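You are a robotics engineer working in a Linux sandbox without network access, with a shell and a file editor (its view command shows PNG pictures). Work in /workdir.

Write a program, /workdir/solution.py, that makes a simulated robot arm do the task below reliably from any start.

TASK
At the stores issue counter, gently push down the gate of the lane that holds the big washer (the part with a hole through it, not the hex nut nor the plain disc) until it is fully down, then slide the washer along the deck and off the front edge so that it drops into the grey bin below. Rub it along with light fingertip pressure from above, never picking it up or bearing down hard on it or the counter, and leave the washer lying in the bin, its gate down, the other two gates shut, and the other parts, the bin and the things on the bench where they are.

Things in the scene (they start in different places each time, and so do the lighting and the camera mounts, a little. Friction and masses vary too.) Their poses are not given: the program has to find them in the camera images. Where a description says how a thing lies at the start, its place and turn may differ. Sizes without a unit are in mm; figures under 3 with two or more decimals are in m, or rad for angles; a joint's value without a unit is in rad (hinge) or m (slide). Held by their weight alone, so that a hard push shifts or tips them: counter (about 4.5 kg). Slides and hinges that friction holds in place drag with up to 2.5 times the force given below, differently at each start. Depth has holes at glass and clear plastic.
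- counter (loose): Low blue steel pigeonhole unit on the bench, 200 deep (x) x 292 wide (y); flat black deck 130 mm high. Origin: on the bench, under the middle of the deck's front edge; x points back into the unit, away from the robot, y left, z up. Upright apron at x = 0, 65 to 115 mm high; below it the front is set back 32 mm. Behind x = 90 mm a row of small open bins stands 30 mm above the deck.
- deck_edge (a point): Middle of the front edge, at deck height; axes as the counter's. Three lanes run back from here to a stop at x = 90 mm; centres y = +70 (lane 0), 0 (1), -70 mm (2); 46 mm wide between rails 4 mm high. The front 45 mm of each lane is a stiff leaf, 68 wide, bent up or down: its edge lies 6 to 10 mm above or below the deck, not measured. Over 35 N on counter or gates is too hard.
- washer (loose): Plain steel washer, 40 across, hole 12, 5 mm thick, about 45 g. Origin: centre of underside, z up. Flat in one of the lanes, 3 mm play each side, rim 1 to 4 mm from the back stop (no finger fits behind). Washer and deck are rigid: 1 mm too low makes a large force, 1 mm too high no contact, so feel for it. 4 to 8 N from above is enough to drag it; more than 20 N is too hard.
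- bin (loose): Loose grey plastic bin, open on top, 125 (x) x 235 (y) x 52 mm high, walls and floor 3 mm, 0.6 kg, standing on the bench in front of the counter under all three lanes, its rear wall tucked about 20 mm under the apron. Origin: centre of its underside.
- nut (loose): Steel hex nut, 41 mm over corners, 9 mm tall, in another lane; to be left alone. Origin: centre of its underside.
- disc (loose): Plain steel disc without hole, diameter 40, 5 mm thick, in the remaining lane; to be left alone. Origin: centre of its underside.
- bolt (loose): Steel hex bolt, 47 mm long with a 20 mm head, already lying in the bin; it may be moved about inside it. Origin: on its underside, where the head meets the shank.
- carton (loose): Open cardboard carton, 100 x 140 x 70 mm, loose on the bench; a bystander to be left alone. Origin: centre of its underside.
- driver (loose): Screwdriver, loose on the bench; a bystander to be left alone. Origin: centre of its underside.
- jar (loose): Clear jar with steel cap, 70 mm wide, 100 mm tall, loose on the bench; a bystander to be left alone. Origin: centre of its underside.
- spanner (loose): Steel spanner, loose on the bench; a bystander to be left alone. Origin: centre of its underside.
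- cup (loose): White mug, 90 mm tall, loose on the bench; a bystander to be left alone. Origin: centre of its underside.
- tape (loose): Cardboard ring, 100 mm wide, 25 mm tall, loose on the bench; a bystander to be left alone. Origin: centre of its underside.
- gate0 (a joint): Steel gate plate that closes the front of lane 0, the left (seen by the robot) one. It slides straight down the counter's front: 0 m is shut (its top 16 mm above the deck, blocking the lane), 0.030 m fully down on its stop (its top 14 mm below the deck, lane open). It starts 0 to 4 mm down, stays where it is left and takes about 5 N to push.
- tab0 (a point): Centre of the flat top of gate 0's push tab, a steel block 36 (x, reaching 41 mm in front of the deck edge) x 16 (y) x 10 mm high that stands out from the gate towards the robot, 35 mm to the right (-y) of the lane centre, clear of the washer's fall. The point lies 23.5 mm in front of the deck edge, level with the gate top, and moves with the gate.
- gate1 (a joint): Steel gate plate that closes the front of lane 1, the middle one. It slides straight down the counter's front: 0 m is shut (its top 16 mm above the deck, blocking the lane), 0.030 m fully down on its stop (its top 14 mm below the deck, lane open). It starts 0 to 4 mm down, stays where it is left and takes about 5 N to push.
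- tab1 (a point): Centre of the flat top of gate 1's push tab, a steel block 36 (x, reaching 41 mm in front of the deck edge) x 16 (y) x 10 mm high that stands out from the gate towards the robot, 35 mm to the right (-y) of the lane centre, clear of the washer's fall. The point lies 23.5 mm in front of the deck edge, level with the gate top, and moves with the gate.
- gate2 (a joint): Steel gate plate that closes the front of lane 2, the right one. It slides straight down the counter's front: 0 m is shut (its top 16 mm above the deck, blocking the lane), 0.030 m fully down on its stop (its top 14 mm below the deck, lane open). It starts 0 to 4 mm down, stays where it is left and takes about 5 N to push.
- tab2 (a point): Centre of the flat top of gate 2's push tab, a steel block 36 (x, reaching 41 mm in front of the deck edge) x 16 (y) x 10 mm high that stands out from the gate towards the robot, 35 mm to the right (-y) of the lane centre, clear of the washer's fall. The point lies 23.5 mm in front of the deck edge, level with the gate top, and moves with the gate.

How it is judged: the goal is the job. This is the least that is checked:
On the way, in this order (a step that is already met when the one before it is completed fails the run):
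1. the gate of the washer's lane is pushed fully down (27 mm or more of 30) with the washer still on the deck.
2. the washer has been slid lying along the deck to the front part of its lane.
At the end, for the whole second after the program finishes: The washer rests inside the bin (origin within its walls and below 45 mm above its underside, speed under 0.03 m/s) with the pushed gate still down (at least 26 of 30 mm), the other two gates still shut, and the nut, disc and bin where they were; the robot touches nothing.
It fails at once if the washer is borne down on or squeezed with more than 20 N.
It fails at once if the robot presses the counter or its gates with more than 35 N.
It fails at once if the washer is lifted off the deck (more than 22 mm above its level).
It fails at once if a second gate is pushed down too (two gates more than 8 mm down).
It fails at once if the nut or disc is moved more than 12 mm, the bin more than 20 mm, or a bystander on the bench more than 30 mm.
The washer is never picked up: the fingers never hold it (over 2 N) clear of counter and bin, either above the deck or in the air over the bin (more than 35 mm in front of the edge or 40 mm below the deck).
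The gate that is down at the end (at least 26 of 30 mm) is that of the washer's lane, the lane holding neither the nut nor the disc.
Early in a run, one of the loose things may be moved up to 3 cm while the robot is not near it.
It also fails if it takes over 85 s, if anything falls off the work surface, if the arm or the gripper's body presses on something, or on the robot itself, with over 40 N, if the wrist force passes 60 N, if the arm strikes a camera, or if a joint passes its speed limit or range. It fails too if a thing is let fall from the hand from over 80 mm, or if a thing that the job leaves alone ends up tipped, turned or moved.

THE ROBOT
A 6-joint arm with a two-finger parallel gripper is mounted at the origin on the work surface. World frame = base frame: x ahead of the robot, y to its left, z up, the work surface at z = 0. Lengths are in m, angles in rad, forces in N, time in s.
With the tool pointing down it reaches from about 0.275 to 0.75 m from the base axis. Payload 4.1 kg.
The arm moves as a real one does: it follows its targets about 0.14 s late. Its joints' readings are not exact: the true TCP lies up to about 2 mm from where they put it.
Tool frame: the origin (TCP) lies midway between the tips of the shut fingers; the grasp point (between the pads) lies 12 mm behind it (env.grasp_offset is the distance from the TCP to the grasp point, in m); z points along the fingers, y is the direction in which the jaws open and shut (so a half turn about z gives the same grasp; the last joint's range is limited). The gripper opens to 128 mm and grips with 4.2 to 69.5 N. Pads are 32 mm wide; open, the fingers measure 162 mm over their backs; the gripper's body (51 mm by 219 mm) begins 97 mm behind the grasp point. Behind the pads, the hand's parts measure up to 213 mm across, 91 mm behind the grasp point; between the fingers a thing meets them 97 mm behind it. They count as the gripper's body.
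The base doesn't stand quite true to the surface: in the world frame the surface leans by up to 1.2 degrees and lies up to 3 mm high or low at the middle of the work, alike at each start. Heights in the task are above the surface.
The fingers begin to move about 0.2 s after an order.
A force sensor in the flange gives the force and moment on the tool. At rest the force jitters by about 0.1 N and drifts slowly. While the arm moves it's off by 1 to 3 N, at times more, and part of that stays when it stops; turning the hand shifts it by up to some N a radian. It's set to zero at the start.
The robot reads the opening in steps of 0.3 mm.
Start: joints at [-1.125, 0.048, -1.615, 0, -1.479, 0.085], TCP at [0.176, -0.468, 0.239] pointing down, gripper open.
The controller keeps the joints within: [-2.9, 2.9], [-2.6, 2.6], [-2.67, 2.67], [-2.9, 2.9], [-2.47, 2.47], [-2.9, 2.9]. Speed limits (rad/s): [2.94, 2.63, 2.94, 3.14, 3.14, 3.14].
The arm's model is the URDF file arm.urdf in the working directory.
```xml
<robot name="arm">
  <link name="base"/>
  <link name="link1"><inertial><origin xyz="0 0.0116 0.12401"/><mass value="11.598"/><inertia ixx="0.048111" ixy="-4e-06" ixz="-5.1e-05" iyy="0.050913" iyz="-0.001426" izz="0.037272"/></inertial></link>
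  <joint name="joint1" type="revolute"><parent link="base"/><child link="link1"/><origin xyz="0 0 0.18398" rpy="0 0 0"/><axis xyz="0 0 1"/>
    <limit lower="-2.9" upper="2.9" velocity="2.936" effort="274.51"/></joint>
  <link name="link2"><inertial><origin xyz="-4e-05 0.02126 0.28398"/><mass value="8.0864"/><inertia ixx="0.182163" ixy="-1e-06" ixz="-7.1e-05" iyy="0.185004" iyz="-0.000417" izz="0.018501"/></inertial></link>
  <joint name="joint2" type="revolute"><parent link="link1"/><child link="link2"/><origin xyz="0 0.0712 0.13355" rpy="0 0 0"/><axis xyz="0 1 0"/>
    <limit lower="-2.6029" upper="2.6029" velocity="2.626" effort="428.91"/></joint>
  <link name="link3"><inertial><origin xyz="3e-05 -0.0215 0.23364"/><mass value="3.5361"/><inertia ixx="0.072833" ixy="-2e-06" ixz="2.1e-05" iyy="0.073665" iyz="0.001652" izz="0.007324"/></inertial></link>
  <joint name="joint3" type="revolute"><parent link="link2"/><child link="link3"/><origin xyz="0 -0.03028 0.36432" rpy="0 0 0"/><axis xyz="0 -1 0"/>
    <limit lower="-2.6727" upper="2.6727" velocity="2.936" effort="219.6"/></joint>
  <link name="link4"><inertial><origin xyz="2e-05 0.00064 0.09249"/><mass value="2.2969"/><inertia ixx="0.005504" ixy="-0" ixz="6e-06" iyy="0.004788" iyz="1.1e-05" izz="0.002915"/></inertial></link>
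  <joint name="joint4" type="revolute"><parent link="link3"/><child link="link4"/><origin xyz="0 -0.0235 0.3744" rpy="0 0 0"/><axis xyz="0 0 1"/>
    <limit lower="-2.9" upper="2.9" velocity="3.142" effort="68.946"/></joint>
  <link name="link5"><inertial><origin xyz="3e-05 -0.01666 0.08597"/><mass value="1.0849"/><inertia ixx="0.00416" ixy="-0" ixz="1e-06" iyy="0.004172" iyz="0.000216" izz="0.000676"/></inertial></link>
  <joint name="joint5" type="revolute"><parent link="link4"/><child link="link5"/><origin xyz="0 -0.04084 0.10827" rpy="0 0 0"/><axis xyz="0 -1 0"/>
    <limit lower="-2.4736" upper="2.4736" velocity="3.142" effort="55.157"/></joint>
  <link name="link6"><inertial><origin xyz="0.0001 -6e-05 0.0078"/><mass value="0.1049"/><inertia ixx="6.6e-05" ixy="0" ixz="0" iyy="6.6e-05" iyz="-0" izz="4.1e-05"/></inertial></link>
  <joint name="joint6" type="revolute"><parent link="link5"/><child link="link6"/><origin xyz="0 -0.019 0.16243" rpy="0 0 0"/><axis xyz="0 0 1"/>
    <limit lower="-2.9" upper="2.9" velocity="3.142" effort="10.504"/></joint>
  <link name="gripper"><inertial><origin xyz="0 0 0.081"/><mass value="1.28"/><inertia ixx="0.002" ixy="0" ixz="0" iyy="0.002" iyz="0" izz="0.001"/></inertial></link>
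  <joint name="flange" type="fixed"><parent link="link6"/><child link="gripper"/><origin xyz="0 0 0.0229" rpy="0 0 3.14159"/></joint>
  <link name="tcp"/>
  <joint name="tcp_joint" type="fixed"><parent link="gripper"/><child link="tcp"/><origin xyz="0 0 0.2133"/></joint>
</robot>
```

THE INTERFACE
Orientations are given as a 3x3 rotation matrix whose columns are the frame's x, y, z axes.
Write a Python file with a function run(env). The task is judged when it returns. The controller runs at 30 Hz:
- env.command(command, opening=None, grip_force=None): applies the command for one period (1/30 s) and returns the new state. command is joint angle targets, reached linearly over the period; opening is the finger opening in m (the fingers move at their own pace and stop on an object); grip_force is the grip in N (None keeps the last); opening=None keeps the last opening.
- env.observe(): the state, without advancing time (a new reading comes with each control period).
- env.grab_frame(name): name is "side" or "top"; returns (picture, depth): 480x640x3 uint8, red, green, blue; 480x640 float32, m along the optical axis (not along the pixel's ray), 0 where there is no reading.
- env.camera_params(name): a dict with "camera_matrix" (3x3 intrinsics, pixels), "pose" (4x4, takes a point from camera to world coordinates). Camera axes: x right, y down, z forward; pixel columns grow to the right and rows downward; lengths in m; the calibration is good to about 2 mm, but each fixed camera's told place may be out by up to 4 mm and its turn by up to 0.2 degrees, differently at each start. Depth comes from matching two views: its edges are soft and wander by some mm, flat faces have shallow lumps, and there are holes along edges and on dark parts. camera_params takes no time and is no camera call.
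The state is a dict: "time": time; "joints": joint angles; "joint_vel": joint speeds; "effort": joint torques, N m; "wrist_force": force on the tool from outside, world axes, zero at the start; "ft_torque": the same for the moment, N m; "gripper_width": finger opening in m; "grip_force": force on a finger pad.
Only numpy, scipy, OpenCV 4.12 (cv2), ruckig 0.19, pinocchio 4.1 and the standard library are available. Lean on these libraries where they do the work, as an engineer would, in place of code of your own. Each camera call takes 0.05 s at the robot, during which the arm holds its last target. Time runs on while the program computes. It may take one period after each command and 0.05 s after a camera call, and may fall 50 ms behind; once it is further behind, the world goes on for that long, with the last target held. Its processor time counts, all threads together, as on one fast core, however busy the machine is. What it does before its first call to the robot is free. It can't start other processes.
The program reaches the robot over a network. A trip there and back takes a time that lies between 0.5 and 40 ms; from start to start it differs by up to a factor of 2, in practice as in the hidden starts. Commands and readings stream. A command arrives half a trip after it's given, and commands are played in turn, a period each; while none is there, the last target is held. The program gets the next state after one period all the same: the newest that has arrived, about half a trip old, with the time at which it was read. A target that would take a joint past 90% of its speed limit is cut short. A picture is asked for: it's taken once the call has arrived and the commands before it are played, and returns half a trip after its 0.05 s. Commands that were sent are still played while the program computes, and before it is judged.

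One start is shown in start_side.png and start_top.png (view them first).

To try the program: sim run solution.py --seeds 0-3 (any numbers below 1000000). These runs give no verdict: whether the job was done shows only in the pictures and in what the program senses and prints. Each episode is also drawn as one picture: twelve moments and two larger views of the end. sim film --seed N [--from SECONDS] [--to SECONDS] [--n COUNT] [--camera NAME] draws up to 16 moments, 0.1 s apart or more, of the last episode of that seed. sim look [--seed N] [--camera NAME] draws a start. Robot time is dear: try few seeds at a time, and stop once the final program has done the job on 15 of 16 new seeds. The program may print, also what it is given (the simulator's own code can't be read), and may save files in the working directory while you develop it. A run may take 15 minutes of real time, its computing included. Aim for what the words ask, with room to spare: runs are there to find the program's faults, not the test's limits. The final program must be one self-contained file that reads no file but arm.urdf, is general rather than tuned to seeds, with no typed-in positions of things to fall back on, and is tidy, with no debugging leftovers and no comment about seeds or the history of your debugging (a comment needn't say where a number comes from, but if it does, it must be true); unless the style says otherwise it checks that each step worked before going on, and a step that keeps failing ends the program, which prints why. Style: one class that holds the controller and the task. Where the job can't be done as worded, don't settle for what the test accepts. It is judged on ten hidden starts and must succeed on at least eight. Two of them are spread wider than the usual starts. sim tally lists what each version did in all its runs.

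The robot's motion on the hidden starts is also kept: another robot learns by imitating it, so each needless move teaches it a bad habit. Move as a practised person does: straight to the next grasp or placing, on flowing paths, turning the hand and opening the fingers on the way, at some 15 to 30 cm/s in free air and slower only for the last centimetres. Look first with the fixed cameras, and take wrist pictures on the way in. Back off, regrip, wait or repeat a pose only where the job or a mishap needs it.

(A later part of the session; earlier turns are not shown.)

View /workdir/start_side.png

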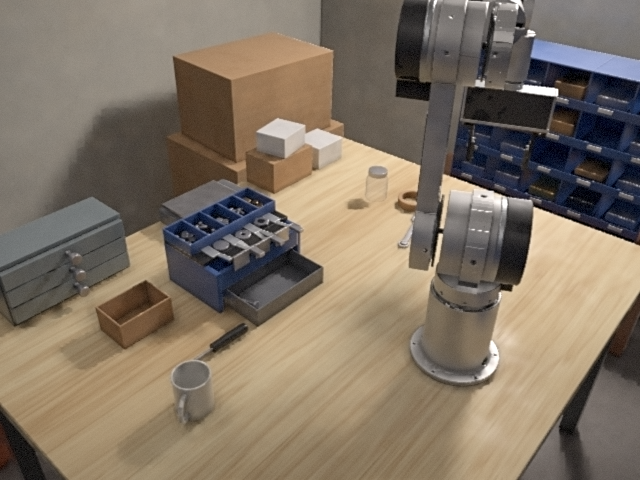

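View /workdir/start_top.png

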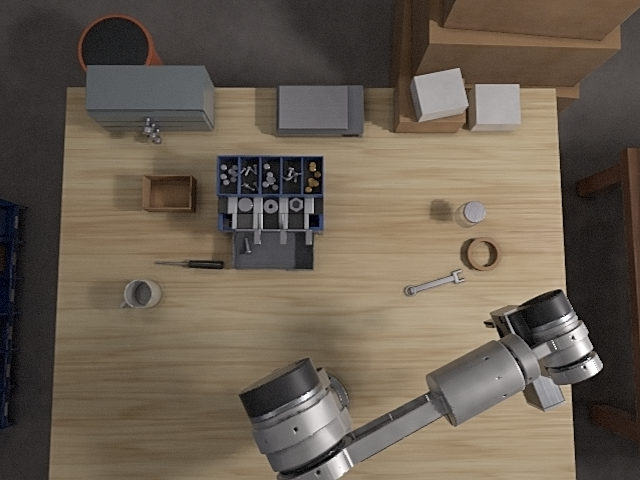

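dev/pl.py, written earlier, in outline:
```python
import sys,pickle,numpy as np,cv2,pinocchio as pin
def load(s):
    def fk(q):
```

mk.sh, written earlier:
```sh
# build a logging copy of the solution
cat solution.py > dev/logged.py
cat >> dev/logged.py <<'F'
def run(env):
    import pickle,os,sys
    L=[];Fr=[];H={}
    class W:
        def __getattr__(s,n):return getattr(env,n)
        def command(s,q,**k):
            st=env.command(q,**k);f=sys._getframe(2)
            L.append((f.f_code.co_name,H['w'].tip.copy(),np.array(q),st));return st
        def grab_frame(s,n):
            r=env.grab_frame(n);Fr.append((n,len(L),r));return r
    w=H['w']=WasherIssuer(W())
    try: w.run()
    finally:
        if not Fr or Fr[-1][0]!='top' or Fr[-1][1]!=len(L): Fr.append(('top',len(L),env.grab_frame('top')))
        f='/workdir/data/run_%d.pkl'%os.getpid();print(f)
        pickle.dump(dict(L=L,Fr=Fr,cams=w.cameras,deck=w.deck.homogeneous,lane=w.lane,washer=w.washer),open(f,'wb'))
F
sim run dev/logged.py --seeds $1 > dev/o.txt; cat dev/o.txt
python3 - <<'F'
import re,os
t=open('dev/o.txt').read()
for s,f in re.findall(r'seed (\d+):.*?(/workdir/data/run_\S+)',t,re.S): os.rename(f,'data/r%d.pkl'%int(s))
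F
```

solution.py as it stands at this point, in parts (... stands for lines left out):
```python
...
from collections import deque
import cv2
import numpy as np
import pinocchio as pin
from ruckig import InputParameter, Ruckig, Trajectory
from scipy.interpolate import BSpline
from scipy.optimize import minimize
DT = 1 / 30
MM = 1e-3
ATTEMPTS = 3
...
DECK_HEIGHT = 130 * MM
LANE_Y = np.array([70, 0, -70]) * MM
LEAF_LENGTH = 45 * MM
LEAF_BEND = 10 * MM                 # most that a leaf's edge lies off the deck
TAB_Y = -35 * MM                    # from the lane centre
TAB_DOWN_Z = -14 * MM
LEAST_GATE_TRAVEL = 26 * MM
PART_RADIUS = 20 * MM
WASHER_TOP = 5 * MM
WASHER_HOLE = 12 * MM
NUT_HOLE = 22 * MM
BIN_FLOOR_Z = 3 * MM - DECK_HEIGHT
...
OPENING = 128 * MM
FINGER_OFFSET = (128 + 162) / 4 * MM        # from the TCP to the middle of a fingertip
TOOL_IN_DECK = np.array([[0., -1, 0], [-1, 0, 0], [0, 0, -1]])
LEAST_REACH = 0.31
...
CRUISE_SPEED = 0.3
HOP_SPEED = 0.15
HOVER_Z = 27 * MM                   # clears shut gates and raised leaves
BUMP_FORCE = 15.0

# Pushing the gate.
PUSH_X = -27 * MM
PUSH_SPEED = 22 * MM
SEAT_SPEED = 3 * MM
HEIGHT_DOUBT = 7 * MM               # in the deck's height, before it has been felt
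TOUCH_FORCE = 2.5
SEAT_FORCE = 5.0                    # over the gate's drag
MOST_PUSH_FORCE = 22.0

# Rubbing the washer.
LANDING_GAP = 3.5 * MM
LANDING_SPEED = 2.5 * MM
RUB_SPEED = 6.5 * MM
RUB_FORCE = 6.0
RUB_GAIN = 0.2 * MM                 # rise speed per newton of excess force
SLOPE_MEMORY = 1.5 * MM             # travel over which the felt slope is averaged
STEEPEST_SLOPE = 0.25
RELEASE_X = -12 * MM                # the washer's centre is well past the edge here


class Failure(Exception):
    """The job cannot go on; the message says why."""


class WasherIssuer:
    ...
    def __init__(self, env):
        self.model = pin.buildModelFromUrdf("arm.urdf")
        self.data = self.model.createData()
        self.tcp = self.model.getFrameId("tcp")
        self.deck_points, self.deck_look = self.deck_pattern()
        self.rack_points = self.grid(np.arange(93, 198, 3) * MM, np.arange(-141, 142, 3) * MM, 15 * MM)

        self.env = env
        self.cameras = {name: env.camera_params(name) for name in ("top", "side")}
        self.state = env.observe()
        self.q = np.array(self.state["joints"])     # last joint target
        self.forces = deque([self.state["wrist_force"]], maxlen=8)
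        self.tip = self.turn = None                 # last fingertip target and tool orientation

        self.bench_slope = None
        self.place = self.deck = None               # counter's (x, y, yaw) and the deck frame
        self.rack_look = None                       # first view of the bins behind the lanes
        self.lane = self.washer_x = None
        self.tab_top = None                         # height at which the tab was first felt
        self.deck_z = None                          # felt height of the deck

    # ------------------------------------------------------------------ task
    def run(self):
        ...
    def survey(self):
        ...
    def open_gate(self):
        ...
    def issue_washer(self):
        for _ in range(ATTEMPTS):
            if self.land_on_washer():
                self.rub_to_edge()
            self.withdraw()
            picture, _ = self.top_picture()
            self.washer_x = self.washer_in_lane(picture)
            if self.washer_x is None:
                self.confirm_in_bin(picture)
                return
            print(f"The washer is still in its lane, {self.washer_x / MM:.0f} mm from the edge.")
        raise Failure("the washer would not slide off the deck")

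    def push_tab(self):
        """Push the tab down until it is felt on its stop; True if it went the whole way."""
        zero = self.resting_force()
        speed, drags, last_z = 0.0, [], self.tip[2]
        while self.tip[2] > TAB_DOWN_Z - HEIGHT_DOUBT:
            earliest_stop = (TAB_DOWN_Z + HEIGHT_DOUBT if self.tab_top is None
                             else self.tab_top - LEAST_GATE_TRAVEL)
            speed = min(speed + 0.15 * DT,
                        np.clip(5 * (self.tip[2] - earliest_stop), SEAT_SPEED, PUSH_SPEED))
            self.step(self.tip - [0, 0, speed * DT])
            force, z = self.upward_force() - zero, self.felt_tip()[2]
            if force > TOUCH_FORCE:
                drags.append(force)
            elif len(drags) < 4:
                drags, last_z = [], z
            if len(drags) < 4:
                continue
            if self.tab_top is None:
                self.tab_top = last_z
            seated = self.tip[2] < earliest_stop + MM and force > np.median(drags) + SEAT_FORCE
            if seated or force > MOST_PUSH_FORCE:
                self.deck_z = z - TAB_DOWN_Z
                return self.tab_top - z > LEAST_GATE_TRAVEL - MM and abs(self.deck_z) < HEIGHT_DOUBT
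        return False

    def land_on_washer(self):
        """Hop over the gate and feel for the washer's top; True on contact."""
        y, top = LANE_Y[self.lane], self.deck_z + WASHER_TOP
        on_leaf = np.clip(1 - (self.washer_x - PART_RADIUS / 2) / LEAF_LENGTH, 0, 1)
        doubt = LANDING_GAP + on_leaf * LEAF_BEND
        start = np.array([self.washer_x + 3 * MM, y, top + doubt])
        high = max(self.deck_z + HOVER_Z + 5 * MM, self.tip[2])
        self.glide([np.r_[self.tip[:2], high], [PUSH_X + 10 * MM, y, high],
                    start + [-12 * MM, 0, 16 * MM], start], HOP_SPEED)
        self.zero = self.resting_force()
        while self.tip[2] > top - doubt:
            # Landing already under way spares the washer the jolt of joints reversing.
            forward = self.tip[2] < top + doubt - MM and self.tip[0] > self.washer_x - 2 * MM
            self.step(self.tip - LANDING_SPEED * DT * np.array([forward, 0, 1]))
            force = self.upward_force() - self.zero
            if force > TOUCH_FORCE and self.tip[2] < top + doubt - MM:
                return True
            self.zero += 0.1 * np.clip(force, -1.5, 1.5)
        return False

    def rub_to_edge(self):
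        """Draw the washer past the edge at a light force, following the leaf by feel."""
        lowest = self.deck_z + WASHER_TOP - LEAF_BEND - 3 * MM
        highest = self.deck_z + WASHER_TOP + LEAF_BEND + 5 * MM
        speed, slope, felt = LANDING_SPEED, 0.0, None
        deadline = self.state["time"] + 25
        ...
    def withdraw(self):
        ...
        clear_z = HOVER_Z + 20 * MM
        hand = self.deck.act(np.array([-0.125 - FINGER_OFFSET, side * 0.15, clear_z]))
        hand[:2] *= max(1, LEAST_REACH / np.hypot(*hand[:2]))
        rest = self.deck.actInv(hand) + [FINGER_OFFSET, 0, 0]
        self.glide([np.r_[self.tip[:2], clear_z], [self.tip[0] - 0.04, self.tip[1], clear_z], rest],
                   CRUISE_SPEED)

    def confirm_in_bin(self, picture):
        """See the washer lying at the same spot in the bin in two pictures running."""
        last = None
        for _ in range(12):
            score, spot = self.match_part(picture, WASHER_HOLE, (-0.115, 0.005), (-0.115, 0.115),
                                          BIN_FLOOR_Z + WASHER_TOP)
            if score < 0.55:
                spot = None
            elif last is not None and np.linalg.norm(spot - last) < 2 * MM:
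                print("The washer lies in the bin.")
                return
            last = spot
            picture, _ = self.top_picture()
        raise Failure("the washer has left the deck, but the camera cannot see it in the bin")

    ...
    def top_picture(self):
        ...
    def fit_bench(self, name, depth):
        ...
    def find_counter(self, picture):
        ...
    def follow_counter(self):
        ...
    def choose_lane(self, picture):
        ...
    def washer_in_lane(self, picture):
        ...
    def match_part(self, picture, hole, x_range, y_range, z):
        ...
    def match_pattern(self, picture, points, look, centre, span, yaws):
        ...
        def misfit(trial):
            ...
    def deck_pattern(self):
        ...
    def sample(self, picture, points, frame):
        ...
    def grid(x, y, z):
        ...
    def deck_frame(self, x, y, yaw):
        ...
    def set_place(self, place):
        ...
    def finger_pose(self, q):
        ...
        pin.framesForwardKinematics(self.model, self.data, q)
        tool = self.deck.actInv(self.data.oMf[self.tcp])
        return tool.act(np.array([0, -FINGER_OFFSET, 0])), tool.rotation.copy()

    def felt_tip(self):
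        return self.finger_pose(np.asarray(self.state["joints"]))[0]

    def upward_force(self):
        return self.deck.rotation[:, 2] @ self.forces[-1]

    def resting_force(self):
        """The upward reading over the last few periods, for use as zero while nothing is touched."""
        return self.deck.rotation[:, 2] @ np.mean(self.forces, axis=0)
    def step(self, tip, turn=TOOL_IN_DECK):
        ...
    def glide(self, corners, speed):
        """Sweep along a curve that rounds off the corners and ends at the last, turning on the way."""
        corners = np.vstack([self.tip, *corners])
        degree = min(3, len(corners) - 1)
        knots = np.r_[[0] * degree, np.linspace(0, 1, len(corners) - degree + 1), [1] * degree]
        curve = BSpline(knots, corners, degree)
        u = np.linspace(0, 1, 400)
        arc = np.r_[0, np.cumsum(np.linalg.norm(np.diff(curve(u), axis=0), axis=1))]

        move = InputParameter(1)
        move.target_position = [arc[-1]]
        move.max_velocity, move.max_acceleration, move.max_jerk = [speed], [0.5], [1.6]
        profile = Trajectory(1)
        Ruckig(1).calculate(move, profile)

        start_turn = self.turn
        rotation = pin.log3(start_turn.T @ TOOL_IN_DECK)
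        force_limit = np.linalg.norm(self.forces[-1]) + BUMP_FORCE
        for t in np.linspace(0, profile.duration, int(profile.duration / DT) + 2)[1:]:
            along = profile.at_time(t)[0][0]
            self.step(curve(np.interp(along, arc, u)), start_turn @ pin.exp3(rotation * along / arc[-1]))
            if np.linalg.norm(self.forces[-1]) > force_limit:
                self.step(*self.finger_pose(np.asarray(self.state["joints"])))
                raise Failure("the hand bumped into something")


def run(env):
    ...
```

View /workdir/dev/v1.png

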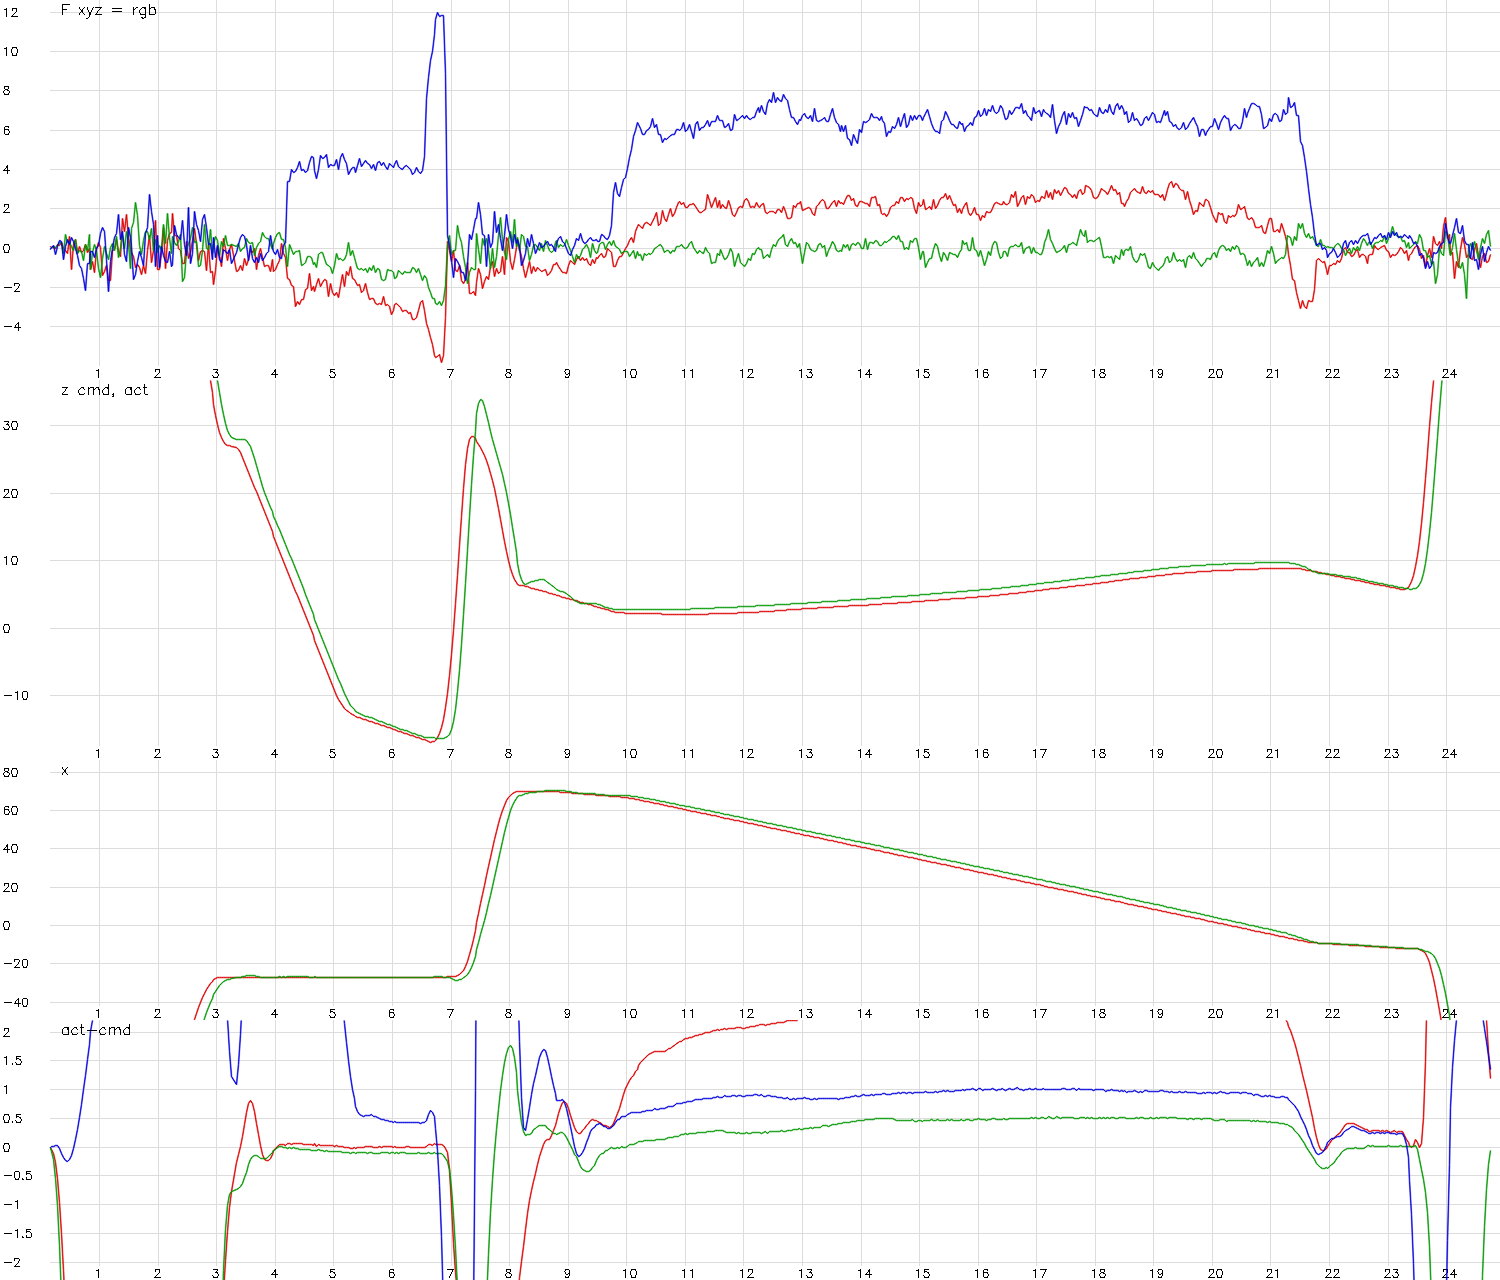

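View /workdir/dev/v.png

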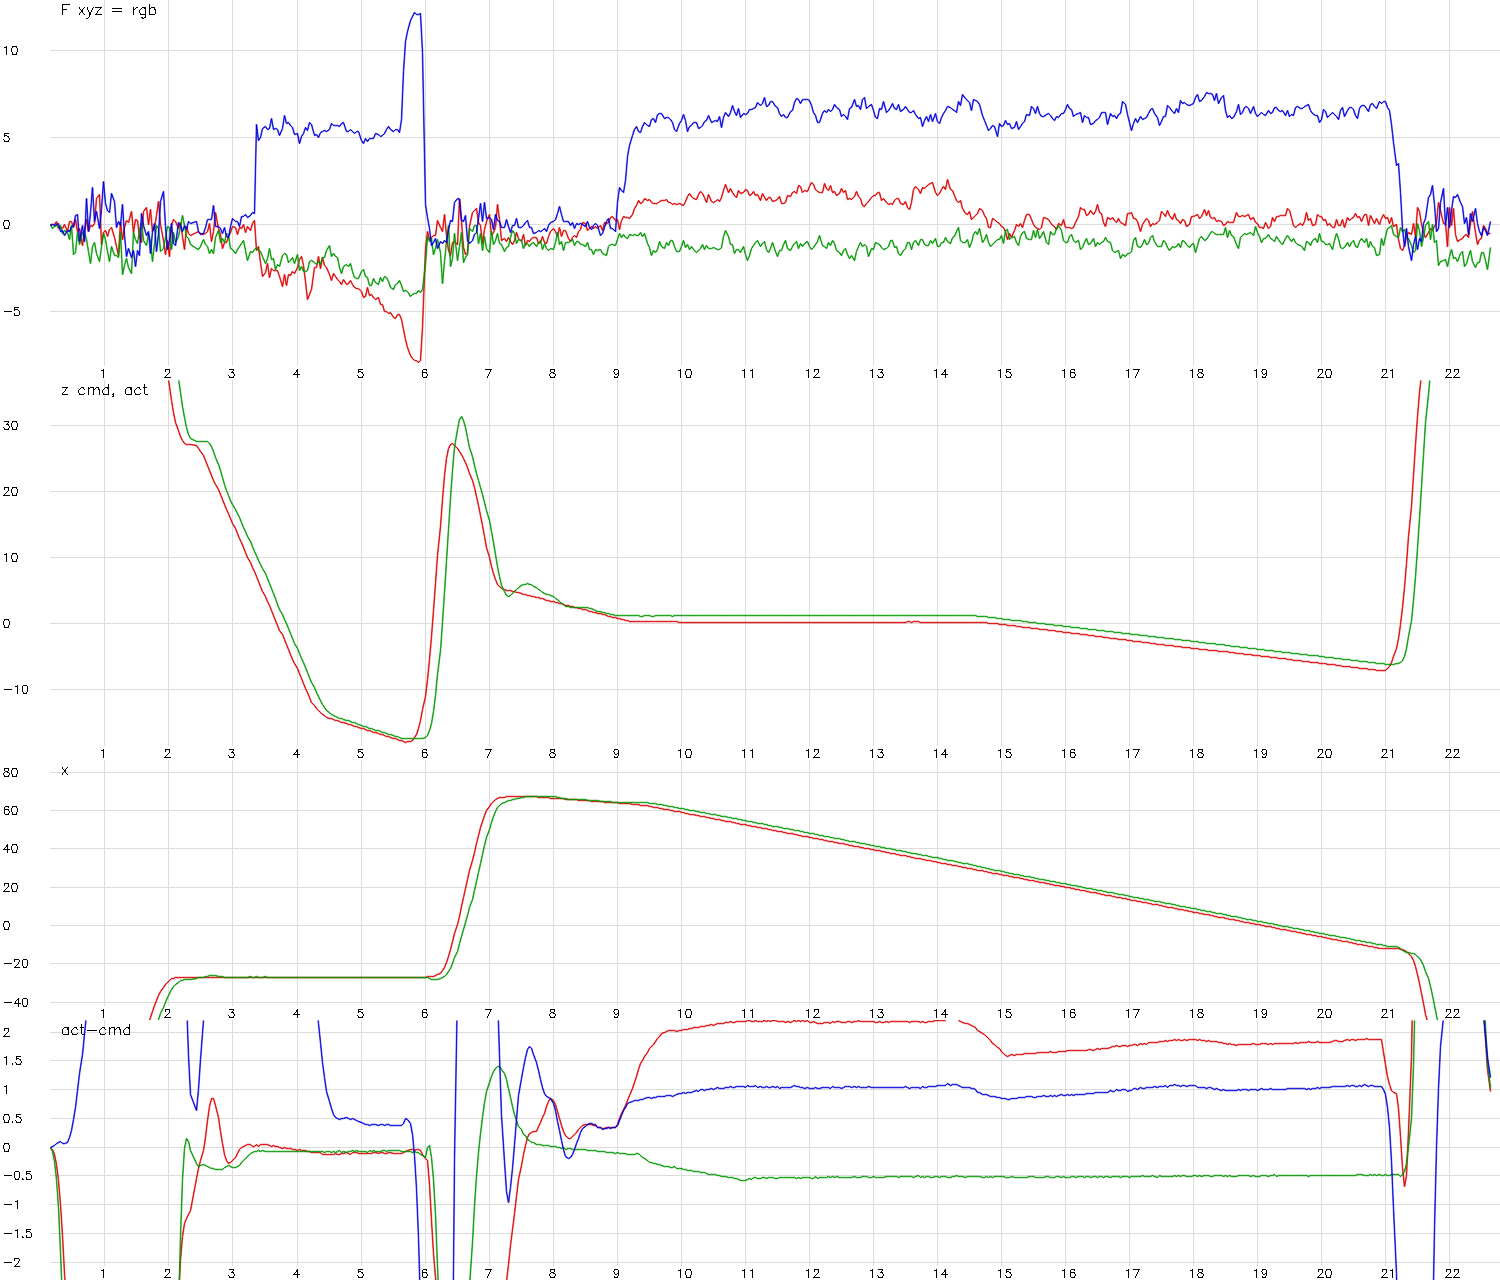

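```bash
cd /workdir; cat > dev/sum.py <<'E'
import sys,numpy as np,cv2;sys.path.insert(0,'dev');from pl import *
tiles=[]
class E:
    def __init__(s,d):s.d=d
    def observe(s):return dict(joints=np.zeros(6),wrist_force=np.zeros(3))
    def camera_params(s,n):return s.d['cams'][n]
for s in sys.argv[1:]:
    d=load(s);ph=np.array(d['ph']);t=d['t'];r=ph=='rub_to_edge';p=ph=='push_tab';f=d['f'][:,2]-d['zero'];a=d['a']
    tops=[x[2][0] for x in d['Fr'] if x[0]=='top'];P=d['cams']['top']
    w=S.WasherIssuer(E(d));w.deck=pin.SE3(d['deck']);w.lane=d['lane'];pic=tops[-1].min(2).astype('f');y=S.LANE_Y[w.lane]
    sl=w.match_part(pic,.012,(-.01,.072),(y-.004,y+.004),.005)[0];sb,spot=w.match_part(pic,.012,(-.115,.005),(-.115,.115),-.122)
    s0=w.match_part(tops[0].min(2).astype('f'),.012,(-.115,.005),(-.115,.115),-.122)[0]
    i=np.where(r)[0];mid=r&(a[:,0]>5)&(t>t[i[0]]+.5);last=i[f[i]>2][-1]
    print(f"{s:>4} lane{d['lane']} T{t[-1]:.1f} deckz {d['deck_z']*1e3:.1f} trav {(d['tab_top']-d['deck_z'])*1e3+14:.1f} drag {np.median(d['f'][p,2]):.1f} pk {np.linalg.norm(d['f'][:i[0]],axis=1).max():.1f} land {a[i[0],2]-d['deck_z']*1e3-5:.2f} rubF {f[mid].min():.1f}..{f[i[0]:].max():.1f} |Fy| {np.ptp(d['f'][r,1]):.1f} dz {a[last,2]-a[i[0],2]:.1f} lastx {a[last,0]:.1f} lane {sl:.2f} bin {sb:.2f} (empty {s0:.2f}) {(spot*1e3).round()} pics {len(tops)}")
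    c=(np.linalg.inv(P['pose'])@d['deck']@[0.0,0,-.01,1])[:3];u=(P['camera_matrix']@c/c[2])[:2]
    for im in (tops[0],tops[-1]):
        x=cv2.resize(cv2.getRectSubPix(im[...,::-1].copy(),(130,130),tuple(map(float,u))),(320,320),interpolation=cv2.INTER_CUBIC);x=cv2.convertScaleAbs(x,alpha=1.3);cv2.putText(x,s,(3,18),0,.6,(0,255,255),2);tiles.append(x)
while len(tiles)%6:tiles.append(tiles[0]*0)
cv2.imwrite('dev/w.png',np.vstack([np.hstack(tiles[i:i+6]) for i in range(0,len(tiles),6)]))
E
python3 dev/sum.py 1 2
```

View /workdir/dev/w.png

View /workdir/pics/film_21_1.png

```text
   1 lane0 T24.7 deckz -2.2 trav 28.6 drag 4.0 pk 13.5 land 0.04 rubF 4.6..7.2 |Fy| 2.4 dz 5.9 lastx -8.0 lane 0.36 bin 0.89 (empty 0.33) [-82.  67.] pics 4
   2 lane1 T22.6 deckz -3.5 trav 28.4 drag 5.3 pk 15.0 land -0.41 rubF 4.5..7.0 |Fy| 2.0 dz -7.2 lastx -10.3 lane 0.28 bin 0.69 (empty 0.33) [-77.  10.] pics 4
```

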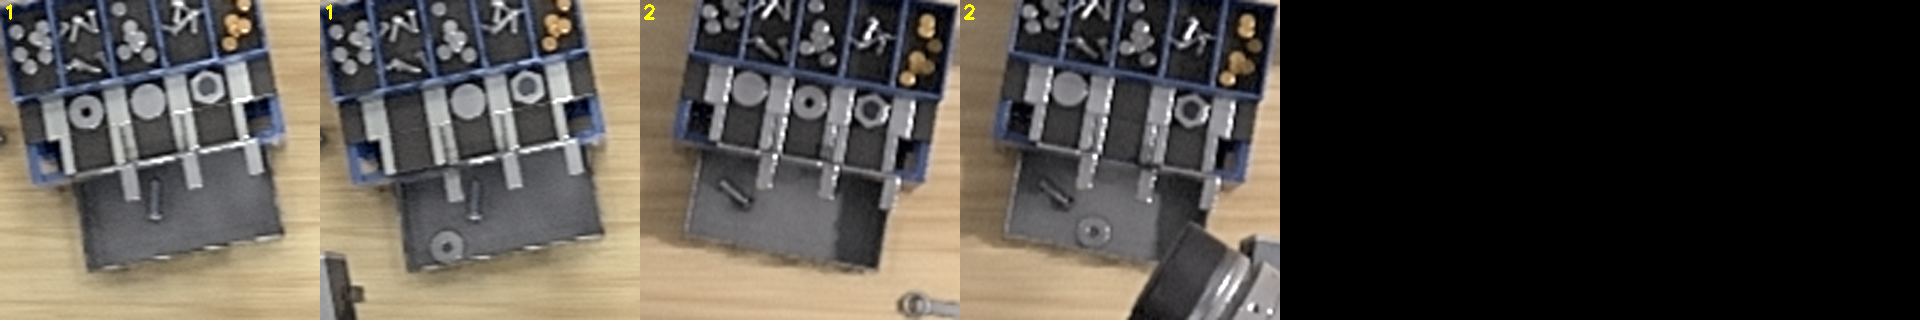

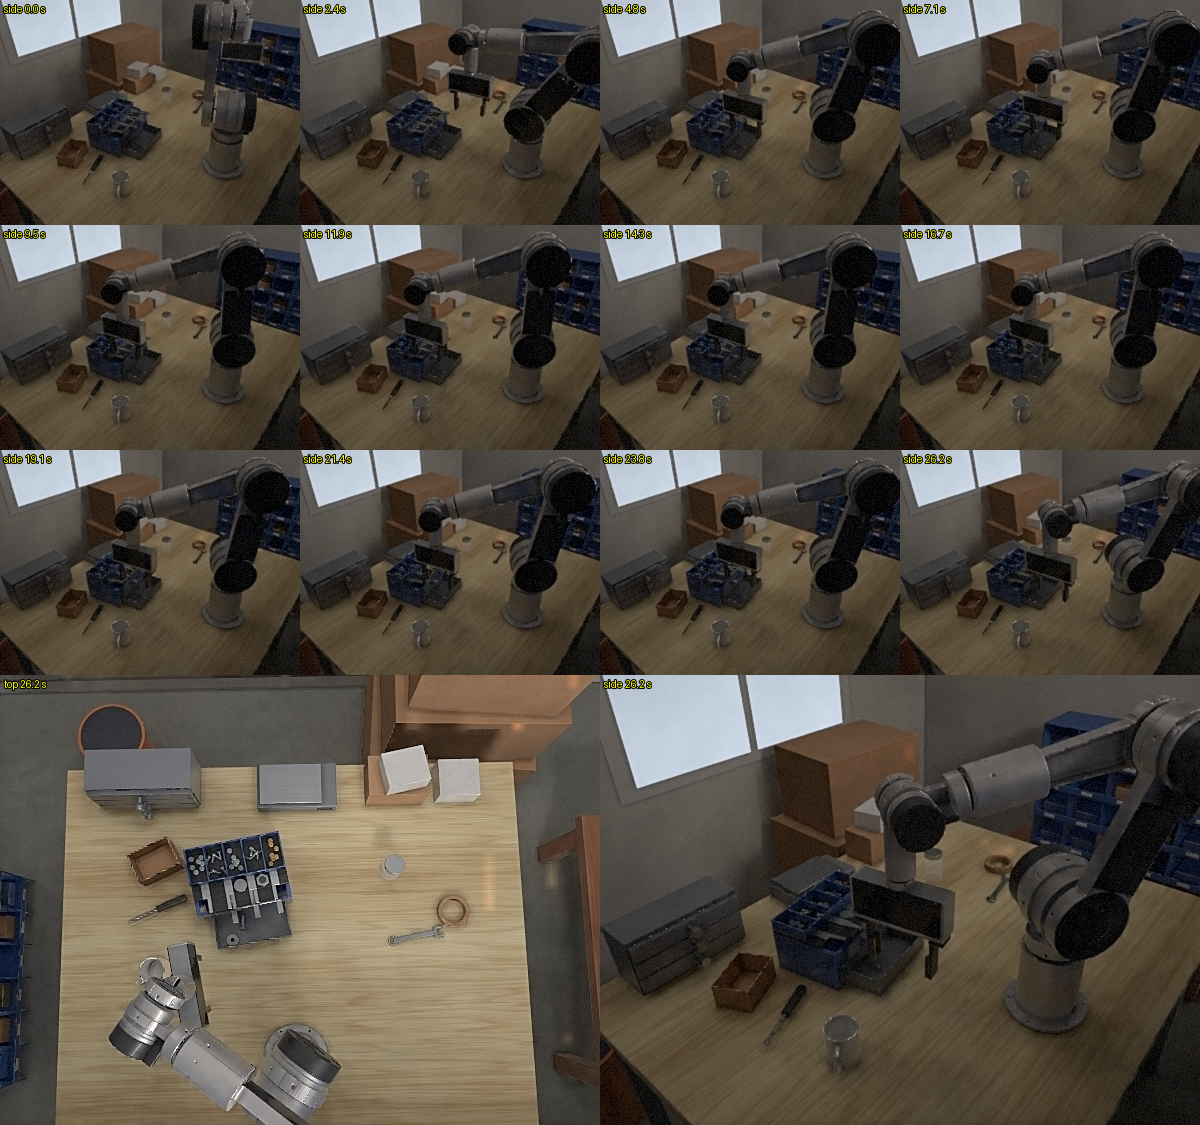

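```bash
cd /workdir; python3 - <<'E'
s=open('solution.py').read()
def rep(a,b):
    global s
    assert s.count(a)==1,a
    s=s.replace(a,b)
rep("RUB_SPEED = 6.5 * MM\nRUB_FORCE = 6.0\n","RUB_SPEED = 10 * MM\nRUB_FORCE = 6.0\nEDGE_FORCE = 4.5                    # lighter at the edge, so that the washer is not flicked\n")
rep("TOUCH_FORCE = 2.5","TOUCH_FORCE = 2.2")
rep("        self.deck_z = None                          # felt height of the deck\n","        self.deck_z = None                          # felt height of the deck\n        self.zero = 0.0                             # upward force reading with nothing touched\n")
a=s.index("    def push_tab");b=s.index("    def land_on_washer")
s=s[:a]+'''    def push_tab(self):
        """Push the tab down until it is felt on its stop; True if it went the whole way."""
        self.tare()
        speed, drags, free_z = 0.0, deque(maxlen=30), self.tip[2]
        while self.tip[2] > TAB_DOWN_Z - HEIGHT_DOUBT:
            earliest_stop = (TAB_DOWN_Z + HEIGHT_DOUBT if self.tab_top is None
                             else self.tab_top - LEAST_GATE_TRAVEL)
            wanted = np.clip(5 * (self.tip[2] - earliest_stop), SEAT_SPEED, PUSH_SPEED)
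            speed = min(speed + 0.15 * DT, wanted)
            self.step(self.tip - [0, 0, speed * DT])
            force, z = self.pressing_force(), self.felt_tip()[2]
            if force > TOUCH_FORCE:
                drags.append(force)
            elif len(drags) < TOUCH_PERIODS:
                drags.clear()
                free_z = z
            if len(drags) < TOUCH_PERIODS:
                continue
            if self.tab_top is None:
                self.tab_top = free_z
            seated = self.tip[2] < earliest_stop + MM and force > np.median(drags) + SEAT_FORCE
            if seated or force > MOST_PUSH_FORCE:
                self.deck_z = z - TAB_DOWN_Z
                return self.tab_top - z > LEAST_GATE_TRAVEL - MM and abs(self.deck_z) < HEIGHT_DOUBT
        return False

'''+s[b:]
rep("SEAT_FORCE = 5.0 ","TOUCH_PERIODS = 4                   # a touch must last this long to count\nSEAT_FORCE = 5.0 ")
a=s.index("        self.zero = self.resting_force()");b=s.index("    def confirm_in_bin")
s=s[:a]+'''        self.tare()
        while self.tip[2] > top - doubt:
            # Landing already under way spares the washer the jolt of joints reversing.
            settled = self.tip[2] < start[2] - MM
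            forward = settled and self.tip[0] > self.washer_x - 2 * MM
            self.step(self.tip - LANDING_SPEED * DT * np.array([forward, 0, 1]))
            force = self.pressing_force()
            if settled and force > TOUCH_FORCE:
                return True
            self.zero += 0.1 * np.clip(force, -1.0, 1.0)
        return False

    def rub_to_edge(self):
        """Draw the washer past the edge at a light force, following the leaf by feel."""
        top = self.deck_z + WASHER_TOP
        speed, slope, felt = LANDING_SPEED, 0.0, self.felt_tip()
        deadline = self.state["time"] + RUB_TIME_LIMIT
        while self.tip[0] > RELEASE_X:
            force = self.pressing_force()
            dropped = self.tip[0] < -3 * MM and force < 1.0
            astray = abs(self.tip[2] - top) > LEAF_BEND + 4 * MM
            if dropped or astray or self.state["time"] > deadline:
                return
            excess = force - np.interp(self.tip[0], [0, 15 * MM], [EDGE_FORCE, RUB_FORCE])
            wanted = RUB_SPEED * np.interp(excess, [-5, -2, 2, 7], [0.3, 1, 1, 0])
            speed += np.clip(wanted - speed, -0.04 * DT, 0.01 * DT)
            self.step(self.tip + DT * np.array([-speed, 0, slope * speed + RUB_GAIN * excess]))

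            previous, felt = felt, self.felt_tip()
            advance, rise = previous[0] - felt[0], felt[2] - previous[2]
            slope = np.clip(slope + (rise - slope * advance) / SLOPE_MEMORY, -STEEPEST_SLOPE, STEEPEST_SLOPE)

    def withdraw(self):
        """Lift off and draw back to the left of the bin, where the wrist hides least of it."""
        clear_z = HOVER_Z + 20 * MM
        hand = self.deck.act(np.array([-0.115 - FINGER_OFFSET, 0.135, clear_z]))
        hand[:2] *= max(1, LEAST_REACH / np.hypot(*hand[:2]))
        rest = self.deck.actInv(hand) + [FINGER_OFFSET, 0, 0]
        self.glide([np.r_[self.tip[:2], clear_z], [self.tip[0] - 0.04, self.tip[1], clear_z], rest],
                   CRUISE_SPEED)

'''+s[b:]
rep("STEEPEST_SLOPE = 0.25\n","STEEPEST_SLOPE = 0.25\nRUB_TIME_LIMIT = 18.0\n")
a=s.index("    def upward_force");b=s.index("    def step(")
s=s[:a]+'''    def tare(self):
        """Take the last few force readings, made in free air, as zero."""
        self.zero = self.deck.rotation[:, 2] @ np.mean(self.forces, axis=0)

    def pressing_force(self):
        return self.deck.rotation[:, 2] @ self.forces[-1] - self.zero

'''+s[b:]
rep('''        for t in np.linspace(0, profile''','''        trail = deque(maxlen=10)
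        for t in np.linspace(0, profile''')
rep('''            along = profile.at_time(t)[0][0]
''','''            trail.append((self.tip, self.turn))
            along = profile.at_time(t)[0][0]
''')
rep('''                self.step(*self.finger_pose(np.asarray(self.state["joints"])))
''','''                for pose in reversed(trail):
                    self.step(*pose)
''')
open('solution.py','w').write(s)
E
bash dev/mk.sh 3-6; python3 dev/sum.py 3 4 5 6; python3 dev/pl.py 4
```

View /workdir/dev/w.png

View /workdir/dev/v.png

```text
seed 3: ran (20.69 s)
  peaks (forces smoothed over 0.04 s; joint_speed as a share of its limit): {'wrist_N': 11.12, 'joint_speed': 0.32}
  printed:
    Gate 2 is down on its stop.
    The washer lies in the bin.
    /workdir/data/run_8778.pkl
seed 4: ran (21.57 s, 0.1 s of it while the program computed)
  peaks (forces smoothed over 0.04 s; joint_speed as a share of its limit): {'wrist_N': 13.66, 'joint_speed': 0.35}
  printed:
    Gate 0 is down on its stop.
    Stopped: the washer has left the deck, but the camera cannot see it in the bin.
    /workdir/data/run_8777.pkl
seed 5: ran (20.46 s)
  peaks (forces smoothed over 0.04 s; joint_speed as a share of its limit): {'wrist_N': 13.01, 'joint_speed': 0.31}
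  printed:
    Gate 0 is down on its stop.
    The washer lies in the bin.
    /workdir/data/run_8781.pkl
seed 6: ran (20.54 s, 0.05 s of it while the program computed)
  peaks (forces smoothed over 0.04 s; joint_speed as a share of its limit): {'wrist_N': 18.53, 'joint_speed': 0.31}
  printed:
    Gate 0 is down on its stop.
    The washer lies in the bin.
    /workdir/data/run_8780.pkl
seed 3 drawn, picture: /workdir/pics/film_25_3.png
seed 4 drawn, picture: /workdir/pics/film_25_4.png
seed 5 drawn, picture: /workdir/pics/film_25_5.png
seed 6 drawn, picture: /workdir/pics/film_25_6.png
4 run
   3 lane2 T19.3 deckz -3.3 trav 29.7 drag 2.9 pk 10.7 land 0.04 rubF 5.1..7.4 |Fy| 2.1 dz 7.2 lastx -10.8 lane 0.39 bin 0.71 (empty 0.39) [-82. -69.] pics 4
   4 lane0 T19.5 deckz -2.6 trav 29.7 drag 5.5 pk 14.1 land 0.18 rubF 4.8..7.1 |Fy| 1.9 dz 6.2 lastx -7.6 lane 0.29 bin 0.37 (empty 0.37) [-80. -42.] pics 15
   5 lane0 T19.0 deckz -2.7 trav 29.1 drag 4.1 pk 13.0 land -0.06 rubF 4.6..7.2 |Fy| 1.7 dz 8.0 lastx -8.8 lane 0.41 bin 0.64 (empty 0.36) [-78.  84.] pics 4
   6 lane0 T19.1 deckz -3.5 trav 29.1 drag 8.8 pk 18.6 land 0.02 rubF 4.4..7.1 |Fy| 2.2 dz 6.4 lastx -8.3 lane 0.37 bin 0.81 (empty 0.39) [-83.  43.] pics 4
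```

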